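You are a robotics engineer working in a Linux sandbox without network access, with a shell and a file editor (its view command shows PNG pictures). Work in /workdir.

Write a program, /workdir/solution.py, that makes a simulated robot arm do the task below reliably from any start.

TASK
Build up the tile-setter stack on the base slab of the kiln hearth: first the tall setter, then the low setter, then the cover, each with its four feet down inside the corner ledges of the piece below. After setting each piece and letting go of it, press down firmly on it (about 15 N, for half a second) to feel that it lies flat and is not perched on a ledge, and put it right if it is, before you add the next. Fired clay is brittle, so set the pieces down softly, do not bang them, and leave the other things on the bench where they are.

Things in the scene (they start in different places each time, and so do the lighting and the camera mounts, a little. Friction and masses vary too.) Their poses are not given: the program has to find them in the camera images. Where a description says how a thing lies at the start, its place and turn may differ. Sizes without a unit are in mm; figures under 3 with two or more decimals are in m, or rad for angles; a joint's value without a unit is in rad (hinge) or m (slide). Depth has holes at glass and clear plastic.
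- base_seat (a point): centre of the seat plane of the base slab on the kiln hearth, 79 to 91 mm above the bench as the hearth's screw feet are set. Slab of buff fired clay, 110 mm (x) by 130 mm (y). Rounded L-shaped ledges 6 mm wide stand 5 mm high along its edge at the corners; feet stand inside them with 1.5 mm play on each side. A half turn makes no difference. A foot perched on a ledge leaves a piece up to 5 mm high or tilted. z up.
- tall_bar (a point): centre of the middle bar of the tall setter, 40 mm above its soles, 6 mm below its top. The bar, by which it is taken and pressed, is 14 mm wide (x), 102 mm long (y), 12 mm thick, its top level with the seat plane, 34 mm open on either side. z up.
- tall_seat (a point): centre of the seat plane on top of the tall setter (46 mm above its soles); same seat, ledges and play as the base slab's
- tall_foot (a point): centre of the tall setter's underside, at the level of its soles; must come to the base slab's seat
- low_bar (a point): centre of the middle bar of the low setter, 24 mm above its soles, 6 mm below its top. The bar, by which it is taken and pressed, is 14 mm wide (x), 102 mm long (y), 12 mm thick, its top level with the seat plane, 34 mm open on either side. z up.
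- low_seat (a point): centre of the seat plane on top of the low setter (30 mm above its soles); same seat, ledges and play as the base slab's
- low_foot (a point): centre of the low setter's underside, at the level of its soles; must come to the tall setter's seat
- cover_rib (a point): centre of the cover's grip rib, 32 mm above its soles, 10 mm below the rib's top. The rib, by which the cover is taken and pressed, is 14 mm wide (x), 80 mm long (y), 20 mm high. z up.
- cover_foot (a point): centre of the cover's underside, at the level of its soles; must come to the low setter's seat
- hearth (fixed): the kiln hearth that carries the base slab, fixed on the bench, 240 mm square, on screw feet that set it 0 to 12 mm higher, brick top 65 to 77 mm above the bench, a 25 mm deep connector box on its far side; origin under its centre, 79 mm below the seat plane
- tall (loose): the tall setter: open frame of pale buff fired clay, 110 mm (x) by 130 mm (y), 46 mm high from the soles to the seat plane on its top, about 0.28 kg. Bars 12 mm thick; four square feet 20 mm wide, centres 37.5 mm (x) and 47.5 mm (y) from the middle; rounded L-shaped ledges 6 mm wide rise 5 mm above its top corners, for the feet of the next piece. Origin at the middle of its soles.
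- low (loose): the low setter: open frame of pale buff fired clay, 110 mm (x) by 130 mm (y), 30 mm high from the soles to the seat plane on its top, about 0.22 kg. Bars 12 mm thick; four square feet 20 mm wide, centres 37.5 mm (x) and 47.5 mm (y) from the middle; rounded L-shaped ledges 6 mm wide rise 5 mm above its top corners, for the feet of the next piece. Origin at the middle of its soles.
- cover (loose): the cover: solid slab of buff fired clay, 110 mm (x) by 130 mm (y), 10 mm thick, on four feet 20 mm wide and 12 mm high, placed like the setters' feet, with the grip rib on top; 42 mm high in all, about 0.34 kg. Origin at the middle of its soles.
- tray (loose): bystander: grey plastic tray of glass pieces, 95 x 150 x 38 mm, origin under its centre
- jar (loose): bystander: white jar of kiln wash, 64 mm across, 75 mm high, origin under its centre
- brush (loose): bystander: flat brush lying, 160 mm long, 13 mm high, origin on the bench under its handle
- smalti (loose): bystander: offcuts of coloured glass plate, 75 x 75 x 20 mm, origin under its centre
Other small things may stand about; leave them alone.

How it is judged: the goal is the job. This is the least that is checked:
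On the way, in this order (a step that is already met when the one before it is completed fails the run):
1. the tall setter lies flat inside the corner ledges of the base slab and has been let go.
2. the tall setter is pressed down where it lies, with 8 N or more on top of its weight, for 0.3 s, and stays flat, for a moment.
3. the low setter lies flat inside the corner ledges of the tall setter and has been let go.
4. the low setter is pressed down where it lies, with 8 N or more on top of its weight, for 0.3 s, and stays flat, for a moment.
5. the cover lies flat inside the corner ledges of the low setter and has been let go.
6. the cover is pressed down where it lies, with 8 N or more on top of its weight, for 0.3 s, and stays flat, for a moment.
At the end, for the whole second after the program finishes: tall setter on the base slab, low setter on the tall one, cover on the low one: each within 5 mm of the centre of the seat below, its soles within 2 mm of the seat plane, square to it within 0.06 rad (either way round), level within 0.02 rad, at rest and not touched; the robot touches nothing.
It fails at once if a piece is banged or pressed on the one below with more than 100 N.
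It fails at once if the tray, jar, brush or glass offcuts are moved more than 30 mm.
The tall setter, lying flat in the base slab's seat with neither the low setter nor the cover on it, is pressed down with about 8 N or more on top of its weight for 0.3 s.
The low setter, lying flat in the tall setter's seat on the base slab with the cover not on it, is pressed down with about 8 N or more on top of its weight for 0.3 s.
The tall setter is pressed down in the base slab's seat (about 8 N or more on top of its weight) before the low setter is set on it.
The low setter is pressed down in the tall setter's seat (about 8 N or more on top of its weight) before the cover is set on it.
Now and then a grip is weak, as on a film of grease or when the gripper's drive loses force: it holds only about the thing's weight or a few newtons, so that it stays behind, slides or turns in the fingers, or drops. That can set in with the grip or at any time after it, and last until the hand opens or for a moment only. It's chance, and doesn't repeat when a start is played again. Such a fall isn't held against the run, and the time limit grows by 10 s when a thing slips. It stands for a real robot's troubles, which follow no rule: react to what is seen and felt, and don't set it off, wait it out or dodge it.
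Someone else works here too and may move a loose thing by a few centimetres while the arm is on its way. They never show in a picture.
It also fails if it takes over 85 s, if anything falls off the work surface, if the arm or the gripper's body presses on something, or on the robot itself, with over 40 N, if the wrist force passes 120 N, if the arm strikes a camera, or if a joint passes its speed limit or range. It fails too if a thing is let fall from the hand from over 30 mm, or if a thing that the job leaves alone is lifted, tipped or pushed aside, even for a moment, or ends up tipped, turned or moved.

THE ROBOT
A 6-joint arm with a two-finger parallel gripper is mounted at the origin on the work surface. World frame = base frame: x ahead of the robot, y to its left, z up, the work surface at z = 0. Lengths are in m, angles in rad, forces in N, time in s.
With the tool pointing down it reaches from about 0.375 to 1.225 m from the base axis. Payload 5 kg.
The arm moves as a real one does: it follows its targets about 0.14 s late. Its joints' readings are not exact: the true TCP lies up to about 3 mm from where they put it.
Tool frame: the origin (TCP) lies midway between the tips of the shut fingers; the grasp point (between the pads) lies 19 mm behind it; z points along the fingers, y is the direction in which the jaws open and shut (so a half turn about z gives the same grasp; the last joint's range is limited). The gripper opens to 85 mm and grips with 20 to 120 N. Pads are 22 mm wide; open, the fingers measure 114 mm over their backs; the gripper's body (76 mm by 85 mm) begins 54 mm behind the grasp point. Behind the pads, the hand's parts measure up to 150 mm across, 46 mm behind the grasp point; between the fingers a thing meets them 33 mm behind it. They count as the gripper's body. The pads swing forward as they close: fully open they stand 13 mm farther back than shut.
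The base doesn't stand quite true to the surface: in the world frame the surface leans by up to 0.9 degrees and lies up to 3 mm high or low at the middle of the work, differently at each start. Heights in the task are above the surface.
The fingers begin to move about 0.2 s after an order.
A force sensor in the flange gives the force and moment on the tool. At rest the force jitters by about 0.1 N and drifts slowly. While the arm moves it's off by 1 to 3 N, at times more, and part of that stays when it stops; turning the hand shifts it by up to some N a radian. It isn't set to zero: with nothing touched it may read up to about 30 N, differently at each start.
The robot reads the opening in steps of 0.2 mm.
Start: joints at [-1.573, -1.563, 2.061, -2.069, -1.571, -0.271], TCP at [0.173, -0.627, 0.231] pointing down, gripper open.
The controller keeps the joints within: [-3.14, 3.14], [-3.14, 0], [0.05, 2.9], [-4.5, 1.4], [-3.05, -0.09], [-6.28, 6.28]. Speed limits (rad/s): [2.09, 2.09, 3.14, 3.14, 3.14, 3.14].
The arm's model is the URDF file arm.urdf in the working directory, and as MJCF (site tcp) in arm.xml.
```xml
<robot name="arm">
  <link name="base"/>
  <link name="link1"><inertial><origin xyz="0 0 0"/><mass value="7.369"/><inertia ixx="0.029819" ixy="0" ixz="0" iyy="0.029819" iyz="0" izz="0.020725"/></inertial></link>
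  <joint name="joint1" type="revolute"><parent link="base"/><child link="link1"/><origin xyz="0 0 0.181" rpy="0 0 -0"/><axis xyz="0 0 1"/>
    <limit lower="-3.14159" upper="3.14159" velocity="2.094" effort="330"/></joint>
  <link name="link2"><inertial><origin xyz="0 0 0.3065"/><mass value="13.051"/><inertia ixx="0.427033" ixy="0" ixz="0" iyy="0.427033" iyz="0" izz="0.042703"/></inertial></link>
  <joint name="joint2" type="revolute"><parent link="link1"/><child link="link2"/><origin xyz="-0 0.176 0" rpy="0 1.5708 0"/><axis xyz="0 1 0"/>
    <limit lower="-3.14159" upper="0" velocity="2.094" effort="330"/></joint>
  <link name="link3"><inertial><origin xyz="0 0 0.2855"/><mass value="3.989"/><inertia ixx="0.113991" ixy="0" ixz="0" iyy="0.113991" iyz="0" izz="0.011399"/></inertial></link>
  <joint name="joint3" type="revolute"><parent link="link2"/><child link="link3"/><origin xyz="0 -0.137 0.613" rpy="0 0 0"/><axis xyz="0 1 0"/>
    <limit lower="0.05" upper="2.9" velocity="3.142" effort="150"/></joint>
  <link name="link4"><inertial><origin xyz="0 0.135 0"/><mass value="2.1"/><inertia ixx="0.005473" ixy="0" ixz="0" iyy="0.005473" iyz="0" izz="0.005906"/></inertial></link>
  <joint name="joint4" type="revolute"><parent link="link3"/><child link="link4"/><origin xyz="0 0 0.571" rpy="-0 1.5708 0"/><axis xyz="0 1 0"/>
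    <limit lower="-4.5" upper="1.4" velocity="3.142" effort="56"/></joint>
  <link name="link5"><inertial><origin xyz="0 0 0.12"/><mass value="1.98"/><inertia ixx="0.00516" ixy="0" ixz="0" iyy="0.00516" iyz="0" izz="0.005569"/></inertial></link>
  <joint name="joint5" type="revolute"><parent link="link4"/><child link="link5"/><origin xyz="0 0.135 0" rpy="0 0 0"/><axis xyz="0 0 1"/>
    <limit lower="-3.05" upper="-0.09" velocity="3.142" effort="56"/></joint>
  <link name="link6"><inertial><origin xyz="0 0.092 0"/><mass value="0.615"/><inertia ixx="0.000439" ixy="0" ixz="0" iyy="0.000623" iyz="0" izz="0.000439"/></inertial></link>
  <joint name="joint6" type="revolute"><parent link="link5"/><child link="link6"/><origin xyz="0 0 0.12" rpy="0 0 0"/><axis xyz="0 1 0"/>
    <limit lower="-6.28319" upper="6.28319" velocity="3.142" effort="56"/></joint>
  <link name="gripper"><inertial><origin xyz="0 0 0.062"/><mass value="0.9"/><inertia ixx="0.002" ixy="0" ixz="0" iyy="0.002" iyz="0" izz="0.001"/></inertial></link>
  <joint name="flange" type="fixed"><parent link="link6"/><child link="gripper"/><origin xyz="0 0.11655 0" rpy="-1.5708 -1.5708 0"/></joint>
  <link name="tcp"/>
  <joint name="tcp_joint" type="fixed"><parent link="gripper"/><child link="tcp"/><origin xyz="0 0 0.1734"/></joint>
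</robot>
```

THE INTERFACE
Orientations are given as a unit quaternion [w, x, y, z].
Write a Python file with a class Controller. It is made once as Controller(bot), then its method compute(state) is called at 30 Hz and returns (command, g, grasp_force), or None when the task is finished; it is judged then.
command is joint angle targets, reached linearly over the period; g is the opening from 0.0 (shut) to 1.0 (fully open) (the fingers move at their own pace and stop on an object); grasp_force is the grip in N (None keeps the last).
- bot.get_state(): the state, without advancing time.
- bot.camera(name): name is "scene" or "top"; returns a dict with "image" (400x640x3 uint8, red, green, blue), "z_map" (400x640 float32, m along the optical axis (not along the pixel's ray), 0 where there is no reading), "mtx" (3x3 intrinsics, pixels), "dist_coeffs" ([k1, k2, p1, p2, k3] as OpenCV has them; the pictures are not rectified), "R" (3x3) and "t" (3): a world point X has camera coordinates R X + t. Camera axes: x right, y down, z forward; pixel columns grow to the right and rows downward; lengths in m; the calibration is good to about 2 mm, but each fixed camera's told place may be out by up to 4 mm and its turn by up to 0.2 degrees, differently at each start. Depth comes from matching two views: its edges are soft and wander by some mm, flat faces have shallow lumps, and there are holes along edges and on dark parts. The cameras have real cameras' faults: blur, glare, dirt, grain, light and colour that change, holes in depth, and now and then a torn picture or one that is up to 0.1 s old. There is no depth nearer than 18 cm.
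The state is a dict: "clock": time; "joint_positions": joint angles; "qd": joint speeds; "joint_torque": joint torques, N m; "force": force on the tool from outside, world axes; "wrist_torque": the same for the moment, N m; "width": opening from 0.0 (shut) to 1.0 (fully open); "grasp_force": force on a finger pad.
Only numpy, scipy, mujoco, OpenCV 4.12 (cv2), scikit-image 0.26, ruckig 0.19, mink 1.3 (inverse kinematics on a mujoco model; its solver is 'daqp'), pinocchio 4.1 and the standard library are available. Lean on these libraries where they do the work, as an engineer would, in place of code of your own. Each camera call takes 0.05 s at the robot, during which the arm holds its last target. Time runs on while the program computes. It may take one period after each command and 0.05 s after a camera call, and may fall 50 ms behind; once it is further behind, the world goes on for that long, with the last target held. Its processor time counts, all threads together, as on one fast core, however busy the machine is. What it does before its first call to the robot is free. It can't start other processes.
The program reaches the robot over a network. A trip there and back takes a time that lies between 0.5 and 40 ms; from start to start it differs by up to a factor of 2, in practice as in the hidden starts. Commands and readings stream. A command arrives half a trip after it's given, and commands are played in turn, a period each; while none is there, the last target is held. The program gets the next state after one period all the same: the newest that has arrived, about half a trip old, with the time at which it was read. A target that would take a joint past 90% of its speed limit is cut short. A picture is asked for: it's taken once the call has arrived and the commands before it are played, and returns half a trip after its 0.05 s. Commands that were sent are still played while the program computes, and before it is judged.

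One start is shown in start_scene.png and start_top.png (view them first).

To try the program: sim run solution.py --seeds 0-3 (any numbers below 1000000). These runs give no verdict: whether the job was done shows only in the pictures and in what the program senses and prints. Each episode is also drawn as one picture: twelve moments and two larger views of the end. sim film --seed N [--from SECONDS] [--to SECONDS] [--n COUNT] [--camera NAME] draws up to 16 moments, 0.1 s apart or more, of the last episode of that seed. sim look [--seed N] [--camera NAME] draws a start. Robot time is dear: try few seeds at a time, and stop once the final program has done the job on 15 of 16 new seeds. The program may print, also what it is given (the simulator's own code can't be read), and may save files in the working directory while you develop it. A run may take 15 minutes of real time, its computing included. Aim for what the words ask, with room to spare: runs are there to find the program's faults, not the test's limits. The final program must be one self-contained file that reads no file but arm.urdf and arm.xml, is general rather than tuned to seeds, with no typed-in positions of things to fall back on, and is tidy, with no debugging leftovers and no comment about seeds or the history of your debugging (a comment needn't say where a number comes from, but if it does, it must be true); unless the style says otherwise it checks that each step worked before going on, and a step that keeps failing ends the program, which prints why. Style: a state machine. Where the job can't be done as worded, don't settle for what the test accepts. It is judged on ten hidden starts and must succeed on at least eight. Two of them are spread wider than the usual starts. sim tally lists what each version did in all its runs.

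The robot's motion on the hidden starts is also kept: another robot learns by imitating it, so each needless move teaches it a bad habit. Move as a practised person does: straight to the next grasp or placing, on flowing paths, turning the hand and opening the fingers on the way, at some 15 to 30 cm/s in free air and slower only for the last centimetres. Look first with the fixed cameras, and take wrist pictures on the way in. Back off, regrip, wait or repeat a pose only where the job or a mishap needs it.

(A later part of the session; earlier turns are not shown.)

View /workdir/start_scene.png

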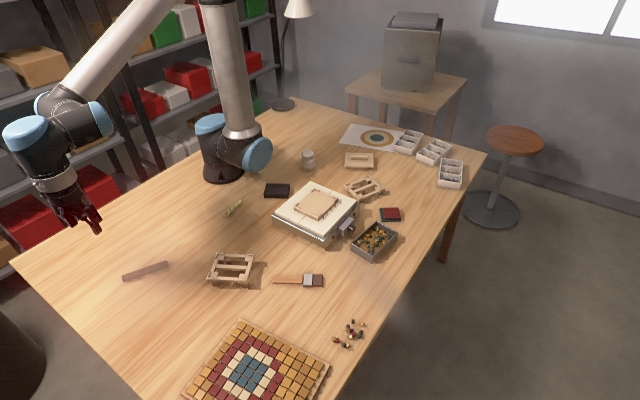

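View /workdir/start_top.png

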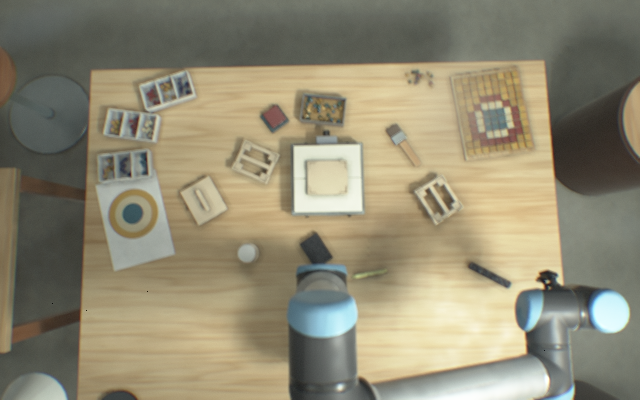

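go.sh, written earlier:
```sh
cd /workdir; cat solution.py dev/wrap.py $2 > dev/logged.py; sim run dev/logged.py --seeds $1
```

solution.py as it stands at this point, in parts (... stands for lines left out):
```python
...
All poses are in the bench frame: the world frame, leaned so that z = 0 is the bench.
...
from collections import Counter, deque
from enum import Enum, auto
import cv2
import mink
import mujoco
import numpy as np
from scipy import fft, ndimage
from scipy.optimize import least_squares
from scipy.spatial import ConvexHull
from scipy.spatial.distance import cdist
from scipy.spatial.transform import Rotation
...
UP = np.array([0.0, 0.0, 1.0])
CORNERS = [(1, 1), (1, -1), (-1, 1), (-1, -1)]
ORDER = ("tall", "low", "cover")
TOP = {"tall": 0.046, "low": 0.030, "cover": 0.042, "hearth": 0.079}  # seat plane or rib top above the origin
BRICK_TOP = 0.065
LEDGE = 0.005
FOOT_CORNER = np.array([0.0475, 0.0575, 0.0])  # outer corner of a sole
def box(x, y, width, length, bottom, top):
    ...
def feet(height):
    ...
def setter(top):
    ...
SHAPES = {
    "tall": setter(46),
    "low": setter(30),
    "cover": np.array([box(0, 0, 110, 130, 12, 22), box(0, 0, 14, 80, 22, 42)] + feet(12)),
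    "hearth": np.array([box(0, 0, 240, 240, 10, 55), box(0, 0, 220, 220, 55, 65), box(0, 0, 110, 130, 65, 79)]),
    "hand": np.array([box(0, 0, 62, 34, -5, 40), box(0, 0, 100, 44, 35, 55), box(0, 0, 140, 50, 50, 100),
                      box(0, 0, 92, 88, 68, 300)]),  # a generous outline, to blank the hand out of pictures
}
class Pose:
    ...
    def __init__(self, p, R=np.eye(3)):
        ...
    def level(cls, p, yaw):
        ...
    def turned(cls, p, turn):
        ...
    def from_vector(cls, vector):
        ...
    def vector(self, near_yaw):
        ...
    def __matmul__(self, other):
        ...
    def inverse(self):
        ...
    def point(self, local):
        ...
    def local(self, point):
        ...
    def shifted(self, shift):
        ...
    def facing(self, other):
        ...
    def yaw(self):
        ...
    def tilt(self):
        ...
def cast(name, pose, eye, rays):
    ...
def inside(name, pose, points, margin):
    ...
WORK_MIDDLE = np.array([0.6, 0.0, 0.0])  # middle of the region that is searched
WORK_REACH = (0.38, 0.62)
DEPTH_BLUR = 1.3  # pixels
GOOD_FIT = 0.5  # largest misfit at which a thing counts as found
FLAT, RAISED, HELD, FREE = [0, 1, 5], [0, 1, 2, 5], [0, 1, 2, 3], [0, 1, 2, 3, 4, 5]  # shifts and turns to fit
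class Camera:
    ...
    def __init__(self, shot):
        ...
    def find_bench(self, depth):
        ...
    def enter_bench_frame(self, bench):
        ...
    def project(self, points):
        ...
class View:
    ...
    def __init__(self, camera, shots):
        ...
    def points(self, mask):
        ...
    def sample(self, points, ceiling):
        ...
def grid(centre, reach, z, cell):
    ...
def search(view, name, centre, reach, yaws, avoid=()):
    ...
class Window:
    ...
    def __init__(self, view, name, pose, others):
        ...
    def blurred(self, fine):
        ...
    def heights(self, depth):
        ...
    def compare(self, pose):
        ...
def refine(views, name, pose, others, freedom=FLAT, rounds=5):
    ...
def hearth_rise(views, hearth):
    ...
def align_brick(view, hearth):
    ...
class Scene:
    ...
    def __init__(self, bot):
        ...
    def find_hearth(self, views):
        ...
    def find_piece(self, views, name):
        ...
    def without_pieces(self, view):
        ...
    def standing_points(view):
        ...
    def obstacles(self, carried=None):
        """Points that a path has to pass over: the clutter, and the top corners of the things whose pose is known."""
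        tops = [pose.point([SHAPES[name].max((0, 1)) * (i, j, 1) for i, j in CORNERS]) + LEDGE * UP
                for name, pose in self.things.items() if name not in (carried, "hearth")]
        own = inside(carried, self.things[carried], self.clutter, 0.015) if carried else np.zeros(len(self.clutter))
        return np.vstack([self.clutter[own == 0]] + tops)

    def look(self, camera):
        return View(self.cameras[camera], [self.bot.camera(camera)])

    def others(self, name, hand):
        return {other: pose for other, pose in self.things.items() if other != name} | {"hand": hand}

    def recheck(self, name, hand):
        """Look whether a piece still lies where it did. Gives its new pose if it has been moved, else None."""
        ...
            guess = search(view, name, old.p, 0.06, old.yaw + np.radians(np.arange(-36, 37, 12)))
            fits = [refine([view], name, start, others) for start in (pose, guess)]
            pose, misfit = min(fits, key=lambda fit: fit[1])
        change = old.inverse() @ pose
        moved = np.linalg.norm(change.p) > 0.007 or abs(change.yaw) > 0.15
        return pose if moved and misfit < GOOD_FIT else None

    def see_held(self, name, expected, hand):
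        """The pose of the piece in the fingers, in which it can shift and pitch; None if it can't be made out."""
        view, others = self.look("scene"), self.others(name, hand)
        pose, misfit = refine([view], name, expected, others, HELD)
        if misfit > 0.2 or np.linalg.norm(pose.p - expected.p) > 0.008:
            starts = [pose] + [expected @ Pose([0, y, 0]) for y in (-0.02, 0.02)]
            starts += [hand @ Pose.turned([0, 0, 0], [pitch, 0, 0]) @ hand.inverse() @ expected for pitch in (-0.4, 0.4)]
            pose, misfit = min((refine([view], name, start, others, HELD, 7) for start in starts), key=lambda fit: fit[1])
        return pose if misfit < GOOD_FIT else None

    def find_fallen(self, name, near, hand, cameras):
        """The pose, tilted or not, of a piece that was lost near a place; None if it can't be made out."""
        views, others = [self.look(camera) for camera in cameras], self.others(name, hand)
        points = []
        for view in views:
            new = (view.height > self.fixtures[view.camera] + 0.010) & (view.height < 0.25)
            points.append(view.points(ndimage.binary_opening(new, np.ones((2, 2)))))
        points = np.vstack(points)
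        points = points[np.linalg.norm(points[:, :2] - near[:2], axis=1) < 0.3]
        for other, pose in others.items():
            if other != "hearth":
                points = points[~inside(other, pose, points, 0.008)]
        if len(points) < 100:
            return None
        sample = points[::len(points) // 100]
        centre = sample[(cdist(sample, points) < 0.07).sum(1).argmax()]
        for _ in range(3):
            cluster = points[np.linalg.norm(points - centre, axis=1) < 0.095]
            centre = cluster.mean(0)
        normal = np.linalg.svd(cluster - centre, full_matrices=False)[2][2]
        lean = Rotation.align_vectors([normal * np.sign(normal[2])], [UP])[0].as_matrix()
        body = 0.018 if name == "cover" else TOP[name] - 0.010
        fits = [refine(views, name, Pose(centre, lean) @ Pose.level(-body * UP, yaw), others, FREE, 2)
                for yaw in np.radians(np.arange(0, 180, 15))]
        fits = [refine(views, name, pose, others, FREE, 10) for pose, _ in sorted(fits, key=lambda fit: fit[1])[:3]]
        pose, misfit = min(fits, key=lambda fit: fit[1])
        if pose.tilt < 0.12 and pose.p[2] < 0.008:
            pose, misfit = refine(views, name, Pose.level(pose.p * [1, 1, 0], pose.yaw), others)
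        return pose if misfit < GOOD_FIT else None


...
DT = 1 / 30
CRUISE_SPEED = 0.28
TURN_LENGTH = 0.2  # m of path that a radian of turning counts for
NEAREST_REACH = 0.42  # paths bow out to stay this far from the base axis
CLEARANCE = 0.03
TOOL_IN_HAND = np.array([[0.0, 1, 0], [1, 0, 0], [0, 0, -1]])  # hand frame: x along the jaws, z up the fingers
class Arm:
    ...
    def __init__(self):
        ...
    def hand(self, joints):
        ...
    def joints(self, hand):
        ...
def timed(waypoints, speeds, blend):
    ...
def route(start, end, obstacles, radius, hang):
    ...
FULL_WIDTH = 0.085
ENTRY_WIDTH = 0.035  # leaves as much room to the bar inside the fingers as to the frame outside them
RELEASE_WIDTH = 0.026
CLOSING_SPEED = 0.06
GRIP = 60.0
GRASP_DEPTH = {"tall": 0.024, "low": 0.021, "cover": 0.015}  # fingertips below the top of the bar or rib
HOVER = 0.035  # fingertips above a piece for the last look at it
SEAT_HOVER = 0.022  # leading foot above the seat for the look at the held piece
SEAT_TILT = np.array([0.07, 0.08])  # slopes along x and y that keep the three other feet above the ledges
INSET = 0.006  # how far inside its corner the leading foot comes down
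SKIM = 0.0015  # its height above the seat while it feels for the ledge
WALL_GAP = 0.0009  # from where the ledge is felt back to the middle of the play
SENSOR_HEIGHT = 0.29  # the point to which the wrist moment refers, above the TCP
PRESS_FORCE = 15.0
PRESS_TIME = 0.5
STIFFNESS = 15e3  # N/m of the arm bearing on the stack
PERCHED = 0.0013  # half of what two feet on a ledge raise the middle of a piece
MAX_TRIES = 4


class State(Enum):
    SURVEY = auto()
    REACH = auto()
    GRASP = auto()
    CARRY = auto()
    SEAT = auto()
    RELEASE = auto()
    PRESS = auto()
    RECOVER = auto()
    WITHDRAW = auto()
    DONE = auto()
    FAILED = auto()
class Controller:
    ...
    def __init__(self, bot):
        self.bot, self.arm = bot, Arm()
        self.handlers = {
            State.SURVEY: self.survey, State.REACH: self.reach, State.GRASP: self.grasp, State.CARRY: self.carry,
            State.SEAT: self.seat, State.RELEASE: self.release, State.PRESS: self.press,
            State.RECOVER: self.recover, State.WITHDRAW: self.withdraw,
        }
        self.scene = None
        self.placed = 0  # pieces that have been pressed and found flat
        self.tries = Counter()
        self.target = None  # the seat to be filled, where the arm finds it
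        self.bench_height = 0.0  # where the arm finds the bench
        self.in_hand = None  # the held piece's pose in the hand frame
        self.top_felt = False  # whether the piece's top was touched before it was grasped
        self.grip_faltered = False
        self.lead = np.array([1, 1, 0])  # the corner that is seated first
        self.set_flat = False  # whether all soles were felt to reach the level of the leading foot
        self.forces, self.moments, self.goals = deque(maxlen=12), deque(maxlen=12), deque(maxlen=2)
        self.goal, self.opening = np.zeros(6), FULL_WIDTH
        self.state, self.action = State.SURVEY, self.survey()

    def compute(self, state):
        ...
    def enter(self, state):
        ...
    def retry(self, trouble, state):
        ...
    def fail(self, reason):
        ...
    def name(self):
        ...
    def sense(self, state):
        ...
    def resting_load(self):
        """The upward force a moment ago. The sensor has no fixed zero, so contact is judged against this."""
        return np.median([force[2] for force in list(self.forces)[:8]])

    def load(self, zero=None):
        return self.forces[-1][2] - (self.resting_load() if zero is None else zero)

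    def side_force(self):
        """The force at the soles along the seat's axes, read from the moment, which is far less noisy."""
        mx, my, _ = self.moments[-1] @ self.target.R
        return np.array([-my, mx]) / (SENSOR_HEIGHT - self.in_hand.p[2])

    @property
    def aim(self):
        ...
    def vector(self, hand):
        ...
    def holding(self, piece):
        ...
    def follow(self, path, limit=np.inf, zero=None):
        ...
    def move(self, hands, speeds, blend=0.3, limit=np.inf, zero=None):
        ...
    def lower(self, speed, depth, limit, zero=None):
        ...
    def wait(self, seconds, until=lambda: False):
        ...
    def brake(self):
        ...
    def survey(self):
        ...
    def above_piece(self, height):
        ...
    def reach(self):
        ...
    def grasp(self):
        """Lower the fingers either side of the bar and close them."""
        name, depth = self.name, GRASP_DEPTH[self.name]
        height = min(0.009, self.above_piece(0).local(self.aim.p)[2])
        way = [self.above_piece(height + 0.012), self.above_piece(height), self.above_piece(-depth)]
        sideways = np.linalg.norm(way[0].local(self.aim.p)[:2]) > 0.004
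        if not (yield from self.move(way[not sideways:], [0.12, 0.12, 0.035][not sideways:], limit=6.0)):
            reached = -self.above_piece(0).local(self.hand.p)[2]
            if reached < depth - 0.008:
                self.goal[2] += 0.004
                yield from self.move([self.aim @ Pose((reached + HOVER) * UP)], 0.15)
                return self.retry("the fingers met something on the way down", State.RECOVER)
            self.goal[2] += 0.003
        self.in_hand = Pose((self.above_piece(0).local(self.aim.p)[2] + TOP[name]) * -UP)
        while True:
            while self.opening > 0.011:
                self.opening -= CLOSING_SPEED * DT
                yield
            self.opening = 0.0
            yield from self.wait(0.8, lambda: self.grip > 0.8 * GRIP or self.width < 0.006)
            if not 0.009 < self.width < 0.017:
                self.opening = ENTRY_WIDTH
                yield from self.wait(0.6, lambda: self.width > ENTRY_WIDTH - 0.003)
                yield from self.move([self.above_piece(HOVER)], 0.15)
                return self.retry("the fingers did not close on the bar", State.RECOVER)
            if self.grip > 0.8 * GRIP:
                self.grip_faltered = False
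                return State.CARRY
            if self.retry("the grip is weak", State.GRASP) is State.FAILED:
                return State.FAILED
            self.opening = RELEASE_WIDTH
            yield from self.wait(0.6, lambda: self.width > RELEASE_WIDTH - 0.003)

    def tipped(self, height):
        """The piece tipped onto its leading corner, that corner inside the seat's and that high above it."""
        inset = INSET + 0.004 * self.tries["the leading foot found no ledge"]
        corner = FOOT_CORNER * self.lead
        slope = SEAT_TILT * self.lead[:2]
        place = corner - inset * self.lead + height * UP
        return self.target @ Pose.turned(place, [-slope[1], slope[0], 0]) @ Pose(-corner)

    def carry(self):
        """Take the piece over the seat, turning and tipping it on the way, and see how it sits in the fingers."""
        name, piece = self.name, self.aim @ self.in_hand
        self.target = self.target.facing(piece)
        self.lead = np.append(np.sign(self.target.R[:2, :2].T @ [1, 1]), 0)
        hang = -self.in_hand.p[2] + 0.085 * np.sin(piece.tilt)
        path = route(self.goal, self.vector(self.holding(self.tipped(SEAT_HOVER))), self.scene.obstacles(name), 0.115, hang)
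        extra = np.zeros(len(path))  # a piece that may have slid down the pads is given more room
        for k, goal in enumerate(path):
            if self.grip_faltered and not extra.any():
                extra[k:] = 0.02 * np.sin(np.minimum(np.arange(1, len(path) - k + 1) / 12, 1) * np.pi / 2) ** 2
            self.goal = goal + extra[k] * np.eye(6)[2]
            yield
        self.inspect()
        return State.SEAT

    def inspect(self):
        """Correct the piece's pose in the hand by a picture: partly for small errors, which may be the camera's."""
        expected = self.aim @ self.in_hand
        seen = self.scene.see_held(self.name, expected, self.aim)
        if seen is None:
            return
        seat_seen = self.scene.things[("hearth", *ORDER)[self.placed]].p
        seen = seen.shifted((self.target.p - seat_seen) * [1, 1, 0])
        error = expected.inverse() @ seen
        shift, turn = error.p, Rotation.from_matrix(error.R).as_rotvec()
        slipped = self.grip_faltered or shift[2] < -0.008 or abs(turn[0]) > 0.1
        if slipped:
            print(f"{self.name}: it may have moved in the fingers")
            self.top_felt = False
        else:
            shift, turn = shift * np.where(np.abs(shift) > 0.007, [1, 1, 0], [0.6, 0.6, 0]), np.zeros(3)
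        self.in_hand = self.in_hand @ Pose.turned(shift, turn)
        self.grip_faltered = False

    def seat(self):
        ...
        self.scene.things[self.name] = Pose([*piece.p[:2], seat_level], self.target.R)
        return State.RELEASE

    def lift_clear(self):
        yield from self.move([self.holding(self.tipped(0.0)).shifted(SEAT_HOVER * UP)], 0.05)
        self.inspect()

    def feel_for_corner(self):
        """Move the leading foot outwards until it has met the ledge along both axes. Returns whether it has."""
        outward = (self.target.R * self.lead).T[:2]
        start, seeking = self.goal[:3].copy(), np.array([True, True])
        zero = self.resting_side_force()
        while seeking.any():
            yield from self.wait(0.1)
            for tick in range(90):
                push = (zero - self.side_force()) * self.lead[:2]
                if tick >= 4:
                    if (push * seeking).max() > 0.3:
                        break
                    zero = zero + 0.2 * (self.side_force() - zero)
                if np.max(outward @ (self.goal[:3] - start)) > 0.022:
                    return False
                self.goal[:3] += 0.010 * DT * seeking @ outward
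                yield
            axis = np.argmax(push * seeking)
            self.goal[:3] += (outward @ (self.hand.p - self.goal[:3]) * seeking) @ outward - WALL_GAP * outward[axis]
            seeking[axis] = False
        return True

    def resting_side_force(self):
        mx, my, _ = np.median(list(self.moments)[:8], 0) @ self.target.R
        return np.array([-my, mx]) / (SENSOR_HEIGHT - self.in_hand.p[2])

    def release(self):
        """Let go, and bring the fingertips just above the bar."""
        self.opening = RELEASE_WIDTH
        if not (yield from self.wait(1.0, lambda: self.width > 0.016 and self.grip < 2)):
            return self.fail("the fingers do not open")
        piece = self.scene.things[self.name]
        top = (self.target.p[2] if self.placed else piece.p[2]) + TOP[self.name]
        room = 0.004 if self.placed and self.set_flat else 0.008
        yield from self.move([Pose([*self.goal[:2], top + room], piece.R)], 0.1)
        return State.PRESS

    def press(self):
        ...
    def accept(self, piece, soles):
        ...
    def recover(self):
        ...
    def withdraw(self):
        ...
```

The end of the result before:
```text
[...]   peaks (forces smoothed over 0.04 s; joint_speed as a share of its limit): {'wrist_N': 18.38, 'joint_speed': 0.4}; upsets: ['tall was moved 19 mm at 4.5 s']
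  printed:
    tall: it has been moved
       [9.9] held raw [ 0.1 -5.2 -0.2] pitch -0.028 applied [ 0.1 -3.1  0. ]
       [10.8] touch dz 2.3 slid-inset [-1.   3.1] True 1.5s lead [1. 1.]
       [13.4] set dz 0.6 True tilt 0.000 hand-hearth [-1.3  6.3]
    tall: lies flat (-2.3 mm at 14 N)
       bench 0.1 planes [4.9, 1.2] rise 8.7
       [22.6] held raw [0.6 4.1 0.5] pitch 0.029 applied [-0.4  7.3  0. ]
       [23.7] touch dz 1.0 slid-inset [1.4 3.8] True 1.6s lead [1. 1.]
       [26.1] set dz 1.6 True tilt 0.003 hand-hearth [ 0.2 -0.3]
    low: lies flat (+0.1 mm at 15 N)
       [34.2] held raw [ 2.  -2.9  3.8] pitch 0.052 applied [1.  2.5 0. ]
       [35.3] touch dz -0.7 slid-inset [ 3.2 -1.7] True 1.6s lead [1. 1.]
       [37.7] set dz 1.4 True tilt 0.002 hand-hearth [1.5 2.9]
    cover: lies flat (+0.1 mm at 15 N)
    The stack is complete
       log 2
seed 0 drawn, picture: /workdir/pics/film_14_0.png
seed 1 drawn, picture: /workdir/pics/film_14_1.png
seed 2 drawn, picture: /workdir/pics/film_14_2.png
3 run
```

```bash
cd /workdir; python dev/plot.py data/r1.pkl 16.5 25; cat > dev/held.py <<'E'
import sys,pickle,time; sys.path.insert(0,'.')
import solution as S, numpy as np, cv2
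from scipy.spatial.transform import Rotation
np.set_printoptions(precision=1,suppress=True)
class Bot:
    def __init__(s,sh): s.sh=list(sh)
    def camera(s,c): return s.sh.pop(0)['shot']
def col(h): return cv2.applyColorMap(np.clip(h/.2*255,0,255).astype('u1'),cv2.COLORMAP_TURBO)
def load(k):
    log,shots,info=pickle.load(open(f'data/r{k}.pkl','rb')); return log,shots,S.Scene(Bot(shots))
if __name__=='__main__':
  ims=[]
  for k in sys.argv[1:]:
    log,shots,sc=load(k)
    for s in shots:
      if s['state'] in('CARRY','SEAT'):
        n=S.ORDER[s['placed']]; sc.things={a:S.Pose(*b) for a,b in s['things'].items()}; hand=S.Pose.from_vector(s['goal']); e=hand@S.Pose(*s['in_hand'])
        v=S.View(sc.cameras['scene'],[s['shot']]); o=sc.others(n,hand); p,m=S.refine([v],n,e,o,S.HELD); w=S.Window(v,n,e,o)
        d=e.inverse()@p; print(k,'%.1f'%s['clock'],n,d.p*1e3,'%.3f'%Rotation.from_matrix(d.R).as_rotvec()[0],'%.2f'%m,len(w.compare(p)[0]))
        pr=w.heights(np.minimum(S.cast(n,p,v.camera.eye,w.fine),w.behind))
        u,r=v.camera.project(e.p+[0,0,.02]).astype(int)
        ims.append(np.vstack([cv2.resize(a,(250,200),interpolation=cv2.INTER_NEAREST) for a in (s['shot']['image'][r-28:r+28,u-35:u+35,::-1],col(w.seen),col(w.seen*w.usable),col(pr))]))
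  cv2.imwrite('pics/b.png',np.hstack(ims[:7]))
E
python dev/held.py 1 2 3 0
```

View /workdir/pics/a.png

View /workdir/pics/b.png

```text
1 7.2 tall [ 1.  -2.2  2.6] -0.005 0.13 427
1 20.0 low [ 4.9 -1.  -5.5] 0.110 0.14 331
1 24.7 low [-1.3  0.7  3.6] -0.083 0.10 347
1 29.3 low [ 0.5 -2.5  1.7] -0.081 0.11 382
1 33.9 low [ 2.8  4.1 -5.9] 0.030 0.10 346
1 39.0 low [2.4 1.3 2.7] -0.098 0.11 343
2 10.0 tall [ 0.1 -5.2 -0.2] -0.028 0.11 573
2 22.7 low [0.6 4.1 0.5] 0.029 0.10 444
2 34.2 cover [ 2.  -2.9  3.8] 0.052 0.05 601
3 9.8 tall [ 2.   1.3 -1. ] 0.004 0.12 504
3 22.6 low [ 1.  -0.  -1.5] -0.002 0.08 436
3 34.5 cover [ 1.9  2.4 -2.1] 0.033 0.05 634
0 9.2 tall [ 5.3  4.3 -0.5] 0.000 0.11 483
0 18.6 tall [ 4.4  0.4 -2.9] 0.013 0.12 499
0 32.4 low [5.3 2.4 1. ] 0.040 0.10 377
0 44.7 cover [1.  1.8 2.7] -0.039 0.06 562
```

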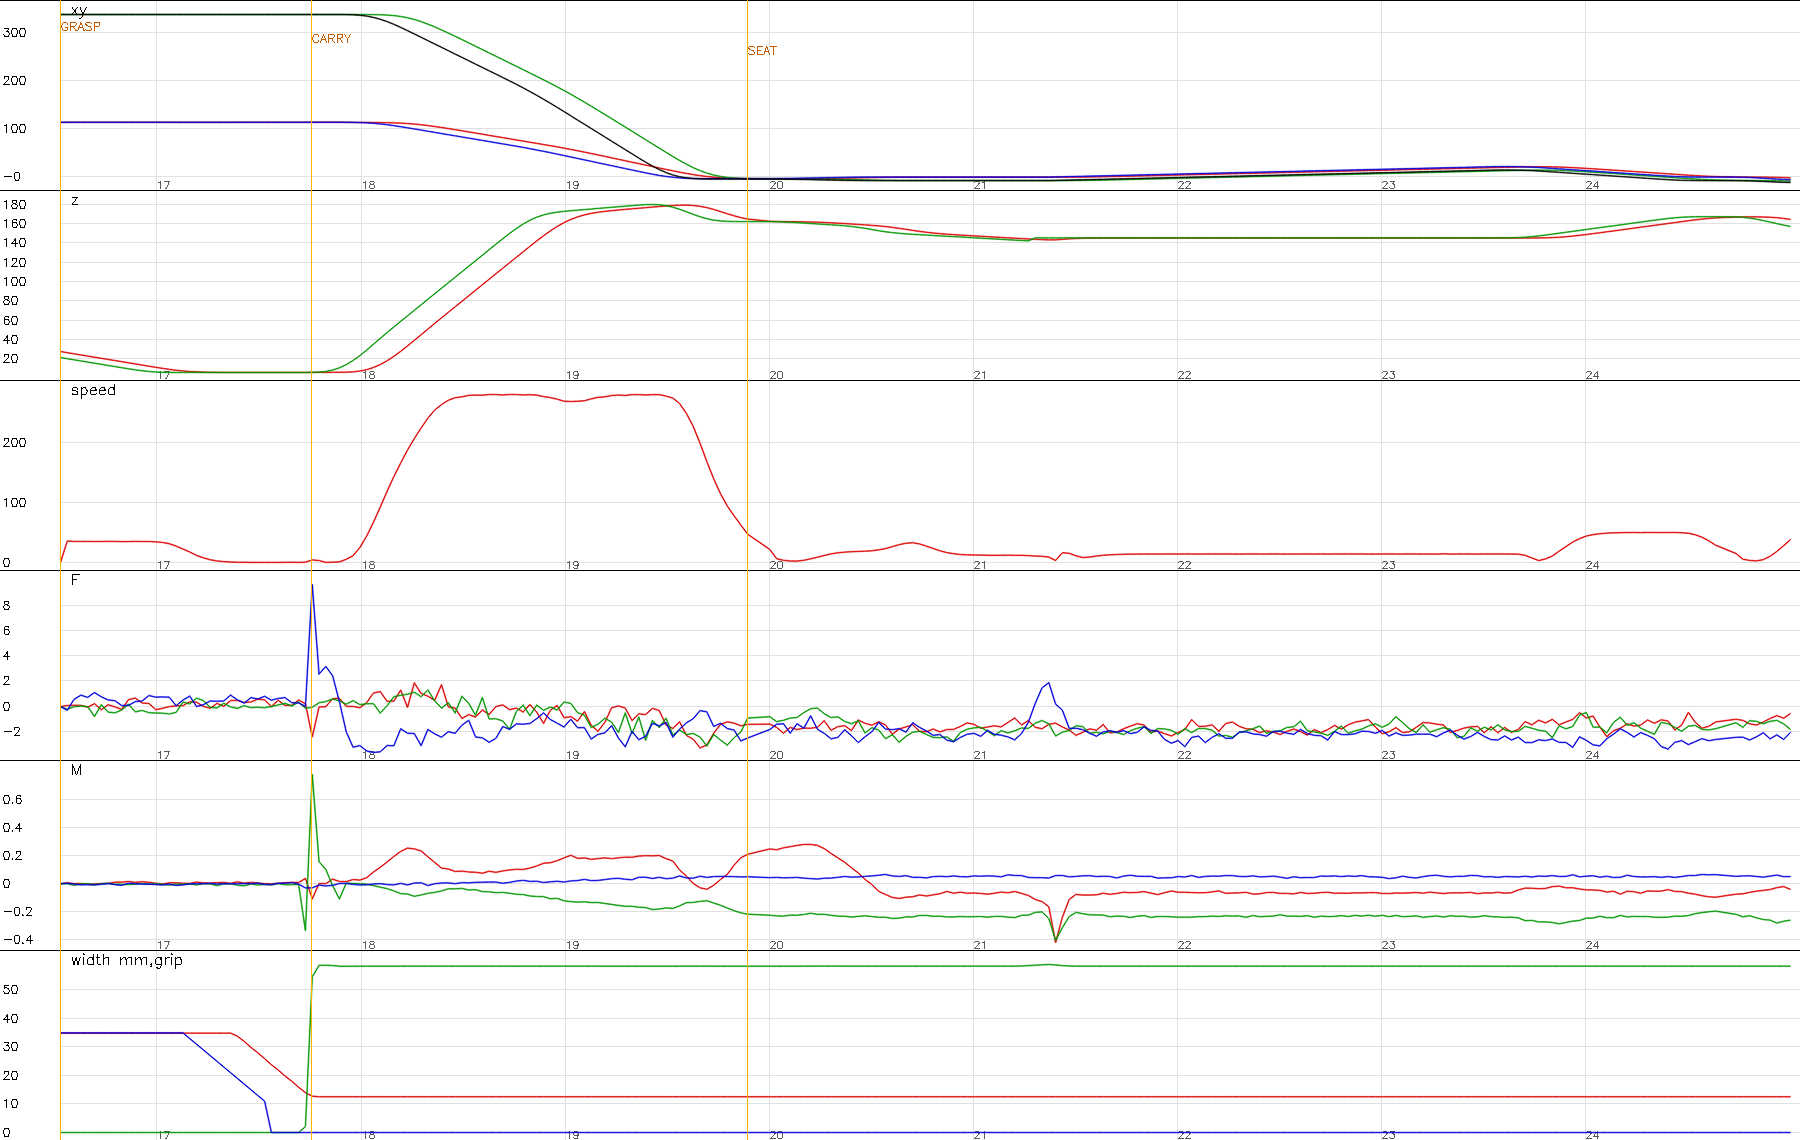

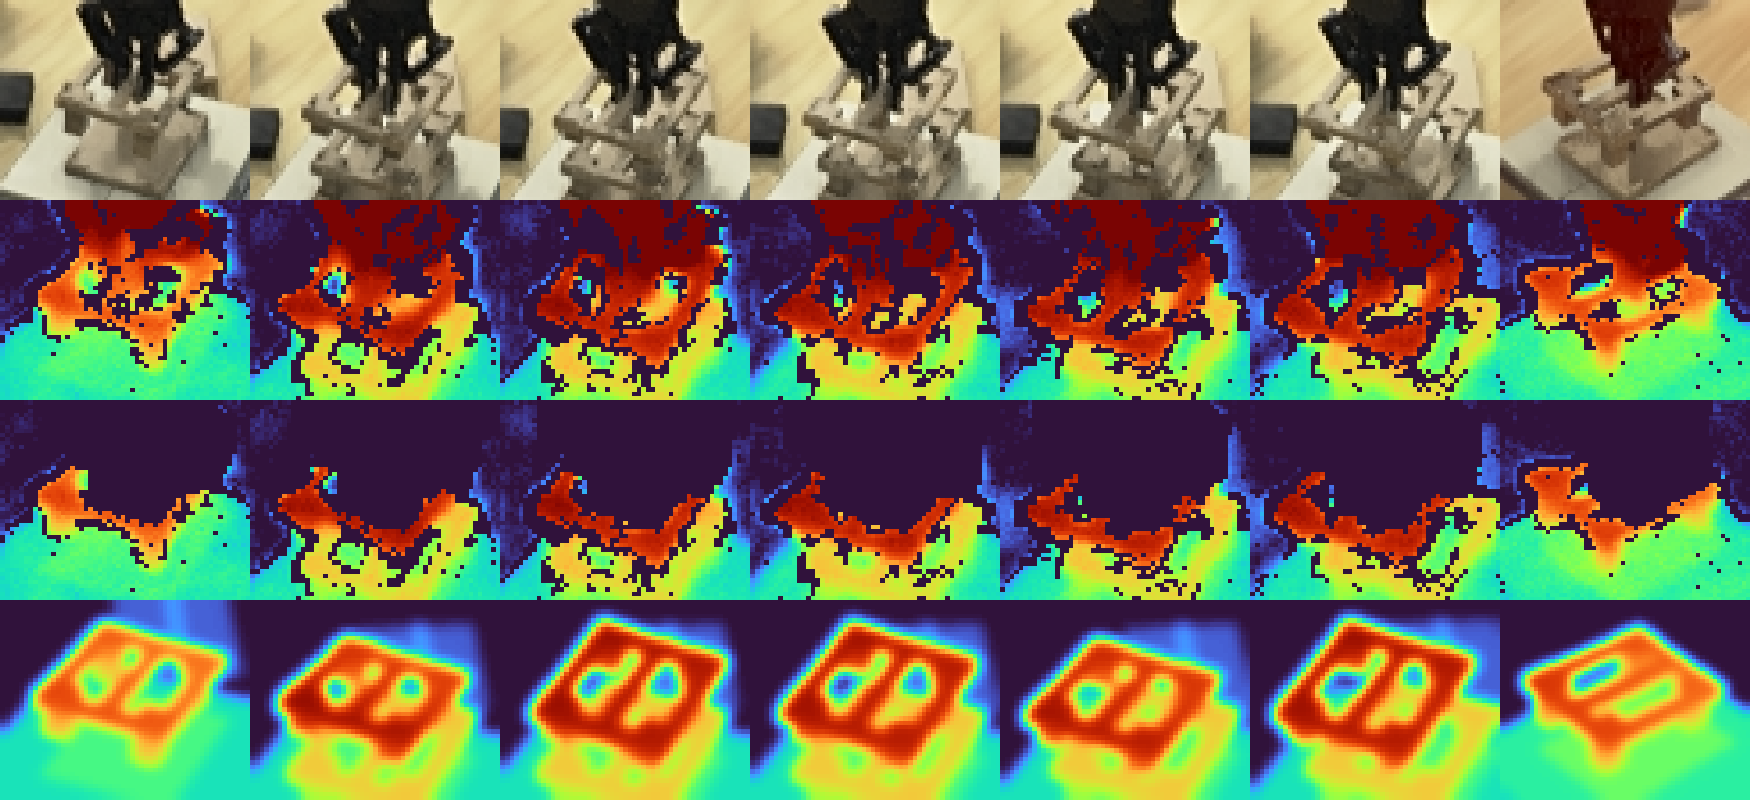

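```bash
cd /workdir; cat > dev/held2.py <<'E'
import sys; sys.path.insert(0,'dev')
from held import *
np.set_printoptions(precision=2)
for k in sys.argv[1:]:
    log,shots,sc=load(k); first=set()
    for s in shots:
      if s['state']=='CARRY':
        n=S.ORDER[s['placed']]; sc.things={a:S.Pose(*b) for a,b in s['things'].items()}; hand=S.Pose.from_vector(s['goal']); ih=S.Pose(*s['in_hand'])
        v=S.View(sc.cameras['scene'],[s['shot']]); o=sc.others(n,hand); out=''
        for pitch,dz in ((0,0),(0,8),(.15,0),(-.15,0),(.3,8),(-.3,8)):
            e=hand@S.Pose.turned([0,0,dz/1e3],[pitch,0,0])@ih
            p1,m1=S.refine([v],n,e,o,[0,1]); p,m=S.refine([v],n,p1,o,S.HELD,7); d=(hand@ih).inverse()@p
            if pitch==dz==0: out+=str((e.inverse()@p1).p[:2]*1e3).ljust(14)
            out+='| %.2f %.2f z%+3.0f p%+.2f '%(m1,m,d.p[2]*1e3,Rotation.from_matrix(d.R).as_rotvec()[0])
        print(k,n.ljust(5),out)
E
python dev/held2.py 0 1 2 3
```

```text
0 tall  [4.83 4.61]   | 0.11 0.11 z -0 p+0.00 | 0.15 0.11 z +0 p-0.00 | 0.20 0.11 z +0 p+0.00 | 0.16 0.11 z -0 p-0.00 | 0.52 0.12 z +0 p+0.01 | 0.22 0.11 z -0 p-0.00 
0 tall  [2.67 1.67]   | 0.12 0.12 z -3 p+0.01 | 0.19 0.12 z -3 p+0.02 | 0.24 0.12 z -3 p+0.02 | 0.17 0.12 z -3 p+0.01 | 0.54 0.15 z -3 p+0.04 | 0.22 0.12 z -3 p+0.01 
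0 low   [ 6.4  -0.64] | 0.10 0.10 z +1 p+0.04 | 0.12 0.10 z +1 p+0.04 | 0.13 0.09 z +1 p+0.04 | 0.20 0.10 z +1 p+0.04 | 0.53 0.10 z +1 p+0.04 | 0.25 0.10 z +1 p+0.04 
0 cover [2.4  1.06]   | 0.07 0.06 z +3 p-0.04 | 0.09 0.06 z +3 p-0.04 | 0.15 0.06 z +3 p-0.04 | 0.11 0.06 z +3 p-0.04 | 0.37 0.07 z +2 p-0.02 | 0.16 0.06 z +3 p-0.04 
1 tall  [ 1.68 -4.16] | 0.13 0.13 z +3 p-0.01 | 0.15 0.13 z +3 p-0.01 | 0.20 0.13 z +3 p-0.01 | 0.18 0.12 z +3 p-0.01 | 0.49 0.13 z +2 p-0.00 | 0.22 0.12 z +3 p-0.01 
1 low   [ 3.92 -3.6 ] | 0.13 0.13 z -4 p+0.09 | 0.17 0.13 z -4 p+0.09 | 0.17 0.14 z -5 p+0.12 | 0.17 0.13 z -4 p+0.09 | 0.55 0.14 z -5 p+0.12 | 0.20 0.13 z -4 p+0.08 
2 tall  [-0.26 -3.9 ] | 0.12 0.11 z -0 p-0.03 | 0.14 0.11 z -0 p-0.03 | 0.21 0.11 z -0 p-0.03 | 0.16 0.11 z -0 p-0.04 | 0.30 0.11 z -0 p-0.03 | 0.49 0.12 z -0 p-0.05 
2 low   [0.46 3.66]   | 0.10 0.10 z +0 p+0.03 | 0.12 0.10 z +1 p+0.03 | 0.15 0.10 z +0 p+0.04 | 0.17 0.10 z +0 p+0.02 | 0.24 0.10 z +1 p+0.05 | 0.52 0.10 z -0 p+0.01 
2 cover [-0.4  -2.62] | 0.06 0.05 z +4 p+0.05 | 0.07 0.05 z +4 p+0.05 | 0.09 0.05 z +4 p+0.06 | 0.13 0.05 z +4 p+0.05 | 0.12 0.05 z +4 p+0.06 | 0.33 0.07 z +4 p+0.03 
3 tall  [1.38 1.53]   | 0.12 0.12 z -1 p+0.00 | 0.16 0.12 z -0 p+0.00 | 0.19 0.12 z -1 p+0.01 | 0.18 0.12 z -1 p-0.00 | 0.45 0.15 z +0 p+0.04 | 0.26 0.12 z -1 p-0.00 
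3 low   [-0.03  1.32] | 0.08 0.08 z -1 p-0.00 | 0.12 0.08 z -1 p+0.00 | 0.16 0.08 z -1 p-0.00 | 0.14 0.08 z -1 p-0.01 | 0.59 0.08 z -2 p-0.00 | 0.26 0.08 z -1 p-0.01 
3 cover [0.73 2.47]   | 0.06 0.05 z -2 p+0.03 | 0.11 0.05 z -2 p+0.03 | 0.11 0.05 z -2 p+0.04 | 0.12 0.05 z -2 p+0.03 | 0.34 0.06 z -2 p+0.04 | 0.20 0.05 z -2 p+0.02
```

```bash
cd /workdir; python - <<'E'
s=open('solution.py').read()
def between(a,b,new):
    global s
    i=s.index(a); j=s.index(b,i); s=s[:i]+new+s[j:]
def rep(a,b):
    global s
    assert a in s,a
    s=s.replace(a,b)
rep('''    def look(self, camera):
        return View(self.cameras[camera], [self.bot.camera(camera)])
''','''    def look(self, camera, pictures=1):
        return View(self.cameras[camera], [self.bot.camera(camera) for _ in range(pictures)])
''')
between("    def see_held","    def find_fallen",'''    def see_held(self, name, expected, hand, pictures):
        """The pose of the piece in the fingers, in which it can shift and pitch; None if it can't be made out."""
        view, others = self.look("scene", pictures), self.others(name, hand)
        fits = [refine([view], name, expected, others, HELD, 7)]
        if fits[0][1] > 0.2:
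            for y, pitch in ((0.02, 0), (-0.02, 0), (0, 0.5), (0, -0.5)):
                start = hand @ Pose.turned([0, y, 0], [pitch, 0, 0]) @ hand.inverse() @ expected
                fits.append(refine([view], name, start, others, HELD, 7))
        pose, misfit = min(fits, key=lambda fit: fit[1])
        return pose if misfit < GOOD_FIT else None

''')
between("    def tipped","    def carry",'''    def tipped(self, height, slope=None):
        """The piece tipped onto its leading corner, that corner inside the seat's and that high above it."""
        misses = self.tries[NO_LEDGE]
        slope = (SEAT_TILT + [0, EXTRA_TILT * (self.slipped + 0.6 * misses)]) * self.lead[:2]
        corner = FOOT_CORNER * self.lead
        place = corner - (INSET + 0.003 * (self.slipped + misses)) * self.lead + height * UP
        return self.target @ Pose.turned(place, [-slope[1], slope[0], 0]) @ Pose(-corner)

'''.replace(", slope=None",""))
between("    def inspect","    def feel_for_corner",'''    def held_error(self, pictures):
        """How the picture has the held piece shifted and pitched from where it is thought to be."""
        expected = self.aim @ self.in_hand
        seen = self.scene.see_held(self.name, expected, self.aim, pictures)
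        if seen is None:
            return np.zeros(3), 0.0
        camera_to_arm = (self.target.p - self.scene.things["hearth"].p) * [1, 1, 0]
        error = expected.inverse() @ seen.shifted(camera_to_arm)
        return error.p, Rotation.from_matrix(error.R).as_rotvec()[0]

    def inspect(self):
        """Correct the aim by a look at the held piece. Small errors may be the camera's and are heeded in part."""
        shift, pitch = self.held_error(1)
        if self.grip_faltered or self.slipped or shift[2] < -0.007 or abs(pitch) > 0.15:
            print(f"{self.name}: it may have moved in the fingers")
            self.slipped, self.top_felt, self.grip_faltered = True, False, False
            shift, pitch = self.held_error(3)
        else:
            shift, pitch = shift * np.where(np.abs(shift) > 0.008, [0.9, 0.9, 0], [0.5, 0.6, 0]), 0.0
        self.target = self.target @ Pose([-shift[0], 0, 0])  # across the bar the jaws leave no doubt about the piece
        self.in_hand = self.in_hand @ Pose.turned(shift * [0, 1, 1], [pitch, 0, 0])

    def seat(self):
        """Touch the seat with the leading foot, feel for its corner, and lower the other feet about it."""
        corner = FOOT_CORNER * self.lead
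        way = [self.holding(self.tipped(height)) for height in (0.012, 0.005, -0.014)]
        path = timed([self.goal] + [self.vector(hand) for hand in way], [0.06, 0.04, 0.012], 0.25)
        slow = np.flatnonzero(path[:, 2] > way[1].p[2])[-1] + 1
        if not (yield from self.follow(path[:slow], 3.0)):
            early = (self.hand @ self.in_hand).point(corner)[2] - self.target.p[2]
            self.in_hand = self.in_hand.shifted(-early * UP)
            self.slipped, self.top_felt = True, False
            yield from self.lift_clear()
            return self.retry("it touched down early", State.SEAT)
        if (yield from self.follow(path[slow:], 1.4)):
            yield from self.lift_clear()
            return self.retry("the leading foot found no seat", State.SEAT)
        zero = self.resting_load()
        seat_level = (self.hand @ self.in_hand).point(corner)[2] + TOUCH_GIVE
        self.goal = self.vector(Pose(self.hand.p + (TOUCH_GIVE + SKIM) * UP, way[-1].R))
        if not (yield from self.feel_for_corner()):
            yield from self.lift_clear()
            return self.retry(NO_LEDGE, State.SEAT)
        pivot = Pose([*(self.aim @ self.in_hand).point(corner)[:2], seat_level], self.target.R)
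        way = [self.holding(pivot @ Pose.turned(height * UP, np.cross(UP, self.lead * slope)) @ Pose(-corner))
               for height, slope in ((0.0005, 0.012), (0, 0), (0, [0, -0.2, 0]))]
        yield from self.move(way, [0.05, 0.016, 0.02], limit=3.5, zero=zero)
        yield from self.lower(0.005, 0.008, 3.5, zero)
        piece = self.hand @ self.in_hand
        self.set_flat = abs(piece.p[2] - seat_level) < 0.0015 and not self.grip_faltered
        self.scene.things[self.name] = Pose([*piece.p[:2], seat_level], self.target.R)
        return State.RELEASE

    def lift_clear(self):
        """Raise the piece off the seat and look at it again."""
        yield from self.move([self.aim.shifted(0.015 * UP)], 0.06)
        self.inspect()

''')
rep("""        self.lead = np.append(""","""        self.grip_faltered = self.slipped = False
        self.lead = np.append(""")
rep("""                self.grip_faltered = False
                return State.CARRY""","""                return State.CARRY""")
rep("""        self.grip_faltered = False
        self.lead = np.array(""","""        self.grip_faltered = False  # whether the grip has weakened since the held piece was last looked at
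        self.slipped = False  # whether the piece's pose in the hand is known only from a picture
        self.lead = np.array(""")
rep("""SKIM = 0.0015  # its height above the seat while it feels for the ledge
""","""EXTRA_TILT = 0.08  # added along y when the piece may have pitched in the fingers
TOUCH_GIVE = 0.0007  # how far the grip yields before the foot's touch is noticed
SKIM = 0.001  # the foot's height above the seat while it feels for the ledge
""")
rep("MAX_TRIES = 4\n",'MAX_TRIES = 4\nNO_LEDGE = "the leading foot found no ledge"\n')
rep("Pose([*self.goal[:2], top + room], piece.R)","Pose([*piece.p[:2], top + room], piece.R)")
between("    def side_force","    @property\n    def aim",'''    def side_force(self, moment):
        """The force at the soles along the seat's axes, read from the moment, which is far less noisy."""
        mx, my, _ = moment @ self.target.R
        return np.array([-my, mx]) / (SENSOR_HEIGHT - self.in_hand.p[2])

''')
between("    def resting_side_force","    def release","")
rep("zero = self.resting_side_force()","zero = np.median(list(self.moments)[:8], 0)")
rep("push = (zero - self.side_force()) * self.lead[:2]","push = -self.side_force(self.moments[-1] - zero) * self.lead[:2]")
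rep("zero = zero + 0.2 * (self.side_force() - zero)","zero += 0.2 * (self.moments[-1] - zero)")
open('solution.py','w').write(s)
s=open('dev/wrap.py').read()
between("    def inspect","    def feel_for",'''    def held_error(s,n):
        r=super().held_error(n); print('   [%.1f] held'%s.t,n,r[0]*1e3,'pitch %.2f'%r[1]); return r
''')
rep("s.zl=z","s.zl=z+TOUCH_GIVE")
open('dev/wrap.py','w').write(s)
E
sh dev/go.sh 4-7;
```

```text
seed 4: ran (39.08 s, 0.28 s of it while the program computed)
  peaks (forces smoothed over 0.04 s; joint_speed as a share of its limit): {'wrist_N': 16.42, 'joint_speed': 0.6}
  printed:
       [6.9] held 1 [ 5.1  4.6 -1.9] pitch 0.01
       [7.9] touch dz 0.8 slid-inset [1.6 4.9] True 1.7s lead [-1. -1.]
       [10.5] set dz 0.2 True tilt 0.004 hand-hearth [3.9 7.8]
    tall: lies flat (+1.5 mm at 15 N)
       bench 3.0 planes [-0.4, 8.7] rise 10.4
       [19.1] held 1 [-3.2 -3.5  0.7] pitch -0.02
       [20.1] touch dz 1.2 slid-inset [ 3.5 -2.2] True 1.6s lead [-1. -1.]
       [22.6] set dz 0.2 True tilt 0.003 hand-hearth [5.6 0.7]
    low: lies flat (+0.1 mm at 15 N)
       [31.2] held 1 [-5.3  6.1 -1. ] pitch -0.00
       [32.3] touch dz 0.9 slid-inset [3.4 2.5] True 1.6s lead [-1. -1.]
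       [34.7] set dz 0.5 True tilt 0.006 hand-hearth [6.2 9.1]
    cover: lies flat (+0.1 mm at 14 N)
    The stack is complete
       log 6
seed 5: ran (41.91 s, 0.38 s of it while the program computed)
  peaks (forces smoothed over 0.04 s; joint_speed as a share of its limit): {'wrist_N': 20.54, 'joint_speed': 0.54}
  printed:
       [9.1] held 1 [-3.1 -2.   0.5] pitch -0.02
       [9.9] touch dz 2.7 slid-inset [ 2.6 -0.4] True 1.5s lead [1. 1.]
       [12.5] set dz -1.2 True tilt 0.018 hand-hearth [3.8 0.6]
    tall: lies flat (-3.2 mm at 15 N)
       bench 0.2 planes [6.7, -2.8] rise 4.2
       [22.5] held 1 [ 2.4  2.9 -0.3] pitch -0.06
       [23.3] touch dz 3.0 slid-inset [2.1 0.2] True 1.4s lead [1. 1.]
       [25.8] set dz -0.8 True tilt 0.014 hand-hearth [ 4.4 -1.7]
    low: lies flat (+0.0 mm at 15 N)
       [34.0] held 1 [1.7 3.9 1.7] pitch -0.00
       [34.9] touch dz 3.0 slid-inset [3.  2.3] True 1.5s lead [1. 1.]
       [37.5] set dz -1.2 True tilt 0.018 hand-hearth [ 6.2 -0.1]
    cover: lies flat (+0.1 mm at 14 N)
    The stack is complete
       log 4
seed 6: ran (41.54 s, 0.2 s of it while the program computed)
  peaks (forces smoothed over 0.04 s; joint_speed as a share of its limit): {'wrist_N': 22.47, 'joint_speed': 0.33}
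  printed:
    tall: it has been moved
       [9.7] held 1 [2.  5.1 1.3] pitch -0.00
       [10.8] touch dz -0.8 slid-inset [0.6 2.7] True 1.5s lead [-1. -1.]
       [13.1] set dz 0.1 True tilt 0.004 hand-hearth [1.3 5.9]
    tall: lies flat (+1.6 mm at 14 N)
       bench 1.6 planes [8.4, 6.4] rise 4.0
       [21.8] held 1 [ 0.9  0.1 -3.1] pitch 0.02
       [22.9] touch dz 0.2 slid-inset [0.9 0.2] True 1.3s lead [-1. -1.]
       [25.1] set dz -0.0 True tilt 0.003 hand-hearth [2.3 3.2]
    low: lies flat (+0.0 mm at 15 N)
       [33.7] held 1 [-1.4 -1.1 -0.6] pitch -0.00
       [34.7] touch dz 1.0 slid-inset [2.4 1.2] True 1.5s lead [-1. -1.]
       [37.2] set dz -0.6 True tilt 0.008 hand-hearth [3.6 3.7]
    cover: lies flat (+0.1 mm at 14 N)
    The stack is complete
       log 7
seed 7: ran (40.98 s, 0.22 s of it while the program computed)
  peaks (forces smoothed over 0.04 s; joint_speed as a share of its limit): {'wrist_N': 18.52, 'joint_speed': 0.57}
  printed:
       [9.5] held 1 [ 2.8 -2.2 -1.9] pitch 0.02
       [10.6] touch dz 0.6 slid-inset [-1.   1.1] True 1.3s lead [-1. -1.]
       [12.8] set dz -0.4 True tilt 0.005 hand-hearth [ 0.1 -0.1]
    tall: lies flat (+0.3 mm at 15 N)
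       bench 1.6 planes [-2.3, 5.8] rise 1.1
       [21.6] held 1 [-0.4  4.  -2.5] pitch 0.07
       [22.6] touch dz 1.5 slid-inset [2.4 0.6] True 1.5s lead [-1. -1.]
       [25.1] set dz -1.1 True tilt 0.018 hand-hearth [2.  4.3]
    low: lies flat (+0.1 mm at 15 N)
       [33.4] held 1 [-1.7 -2.3 -1.3] pitch -0.01
       [34.2] touch dz 2.9 slid-inset [1.9 0.6] True 1.4s lead [-1. -1.]
       [36.7] set dz -1.3 True tilt 0.018 hand-hearth [2.6 1.1]
    cover: lies flat (+0.1 mm at 14 N)
    The stack is complete
       log 5
seed 4 drawn, picture: /workdir/pics/film_18_4.png
seed 5 drawn, picture: /workdir/pics/film_18_5.png
seed 6 drawn, picture: /workdir/pics/film_18_6.png
seed 7 drawn, picture: /workdir/pics/film_18_7.png
4 run
```

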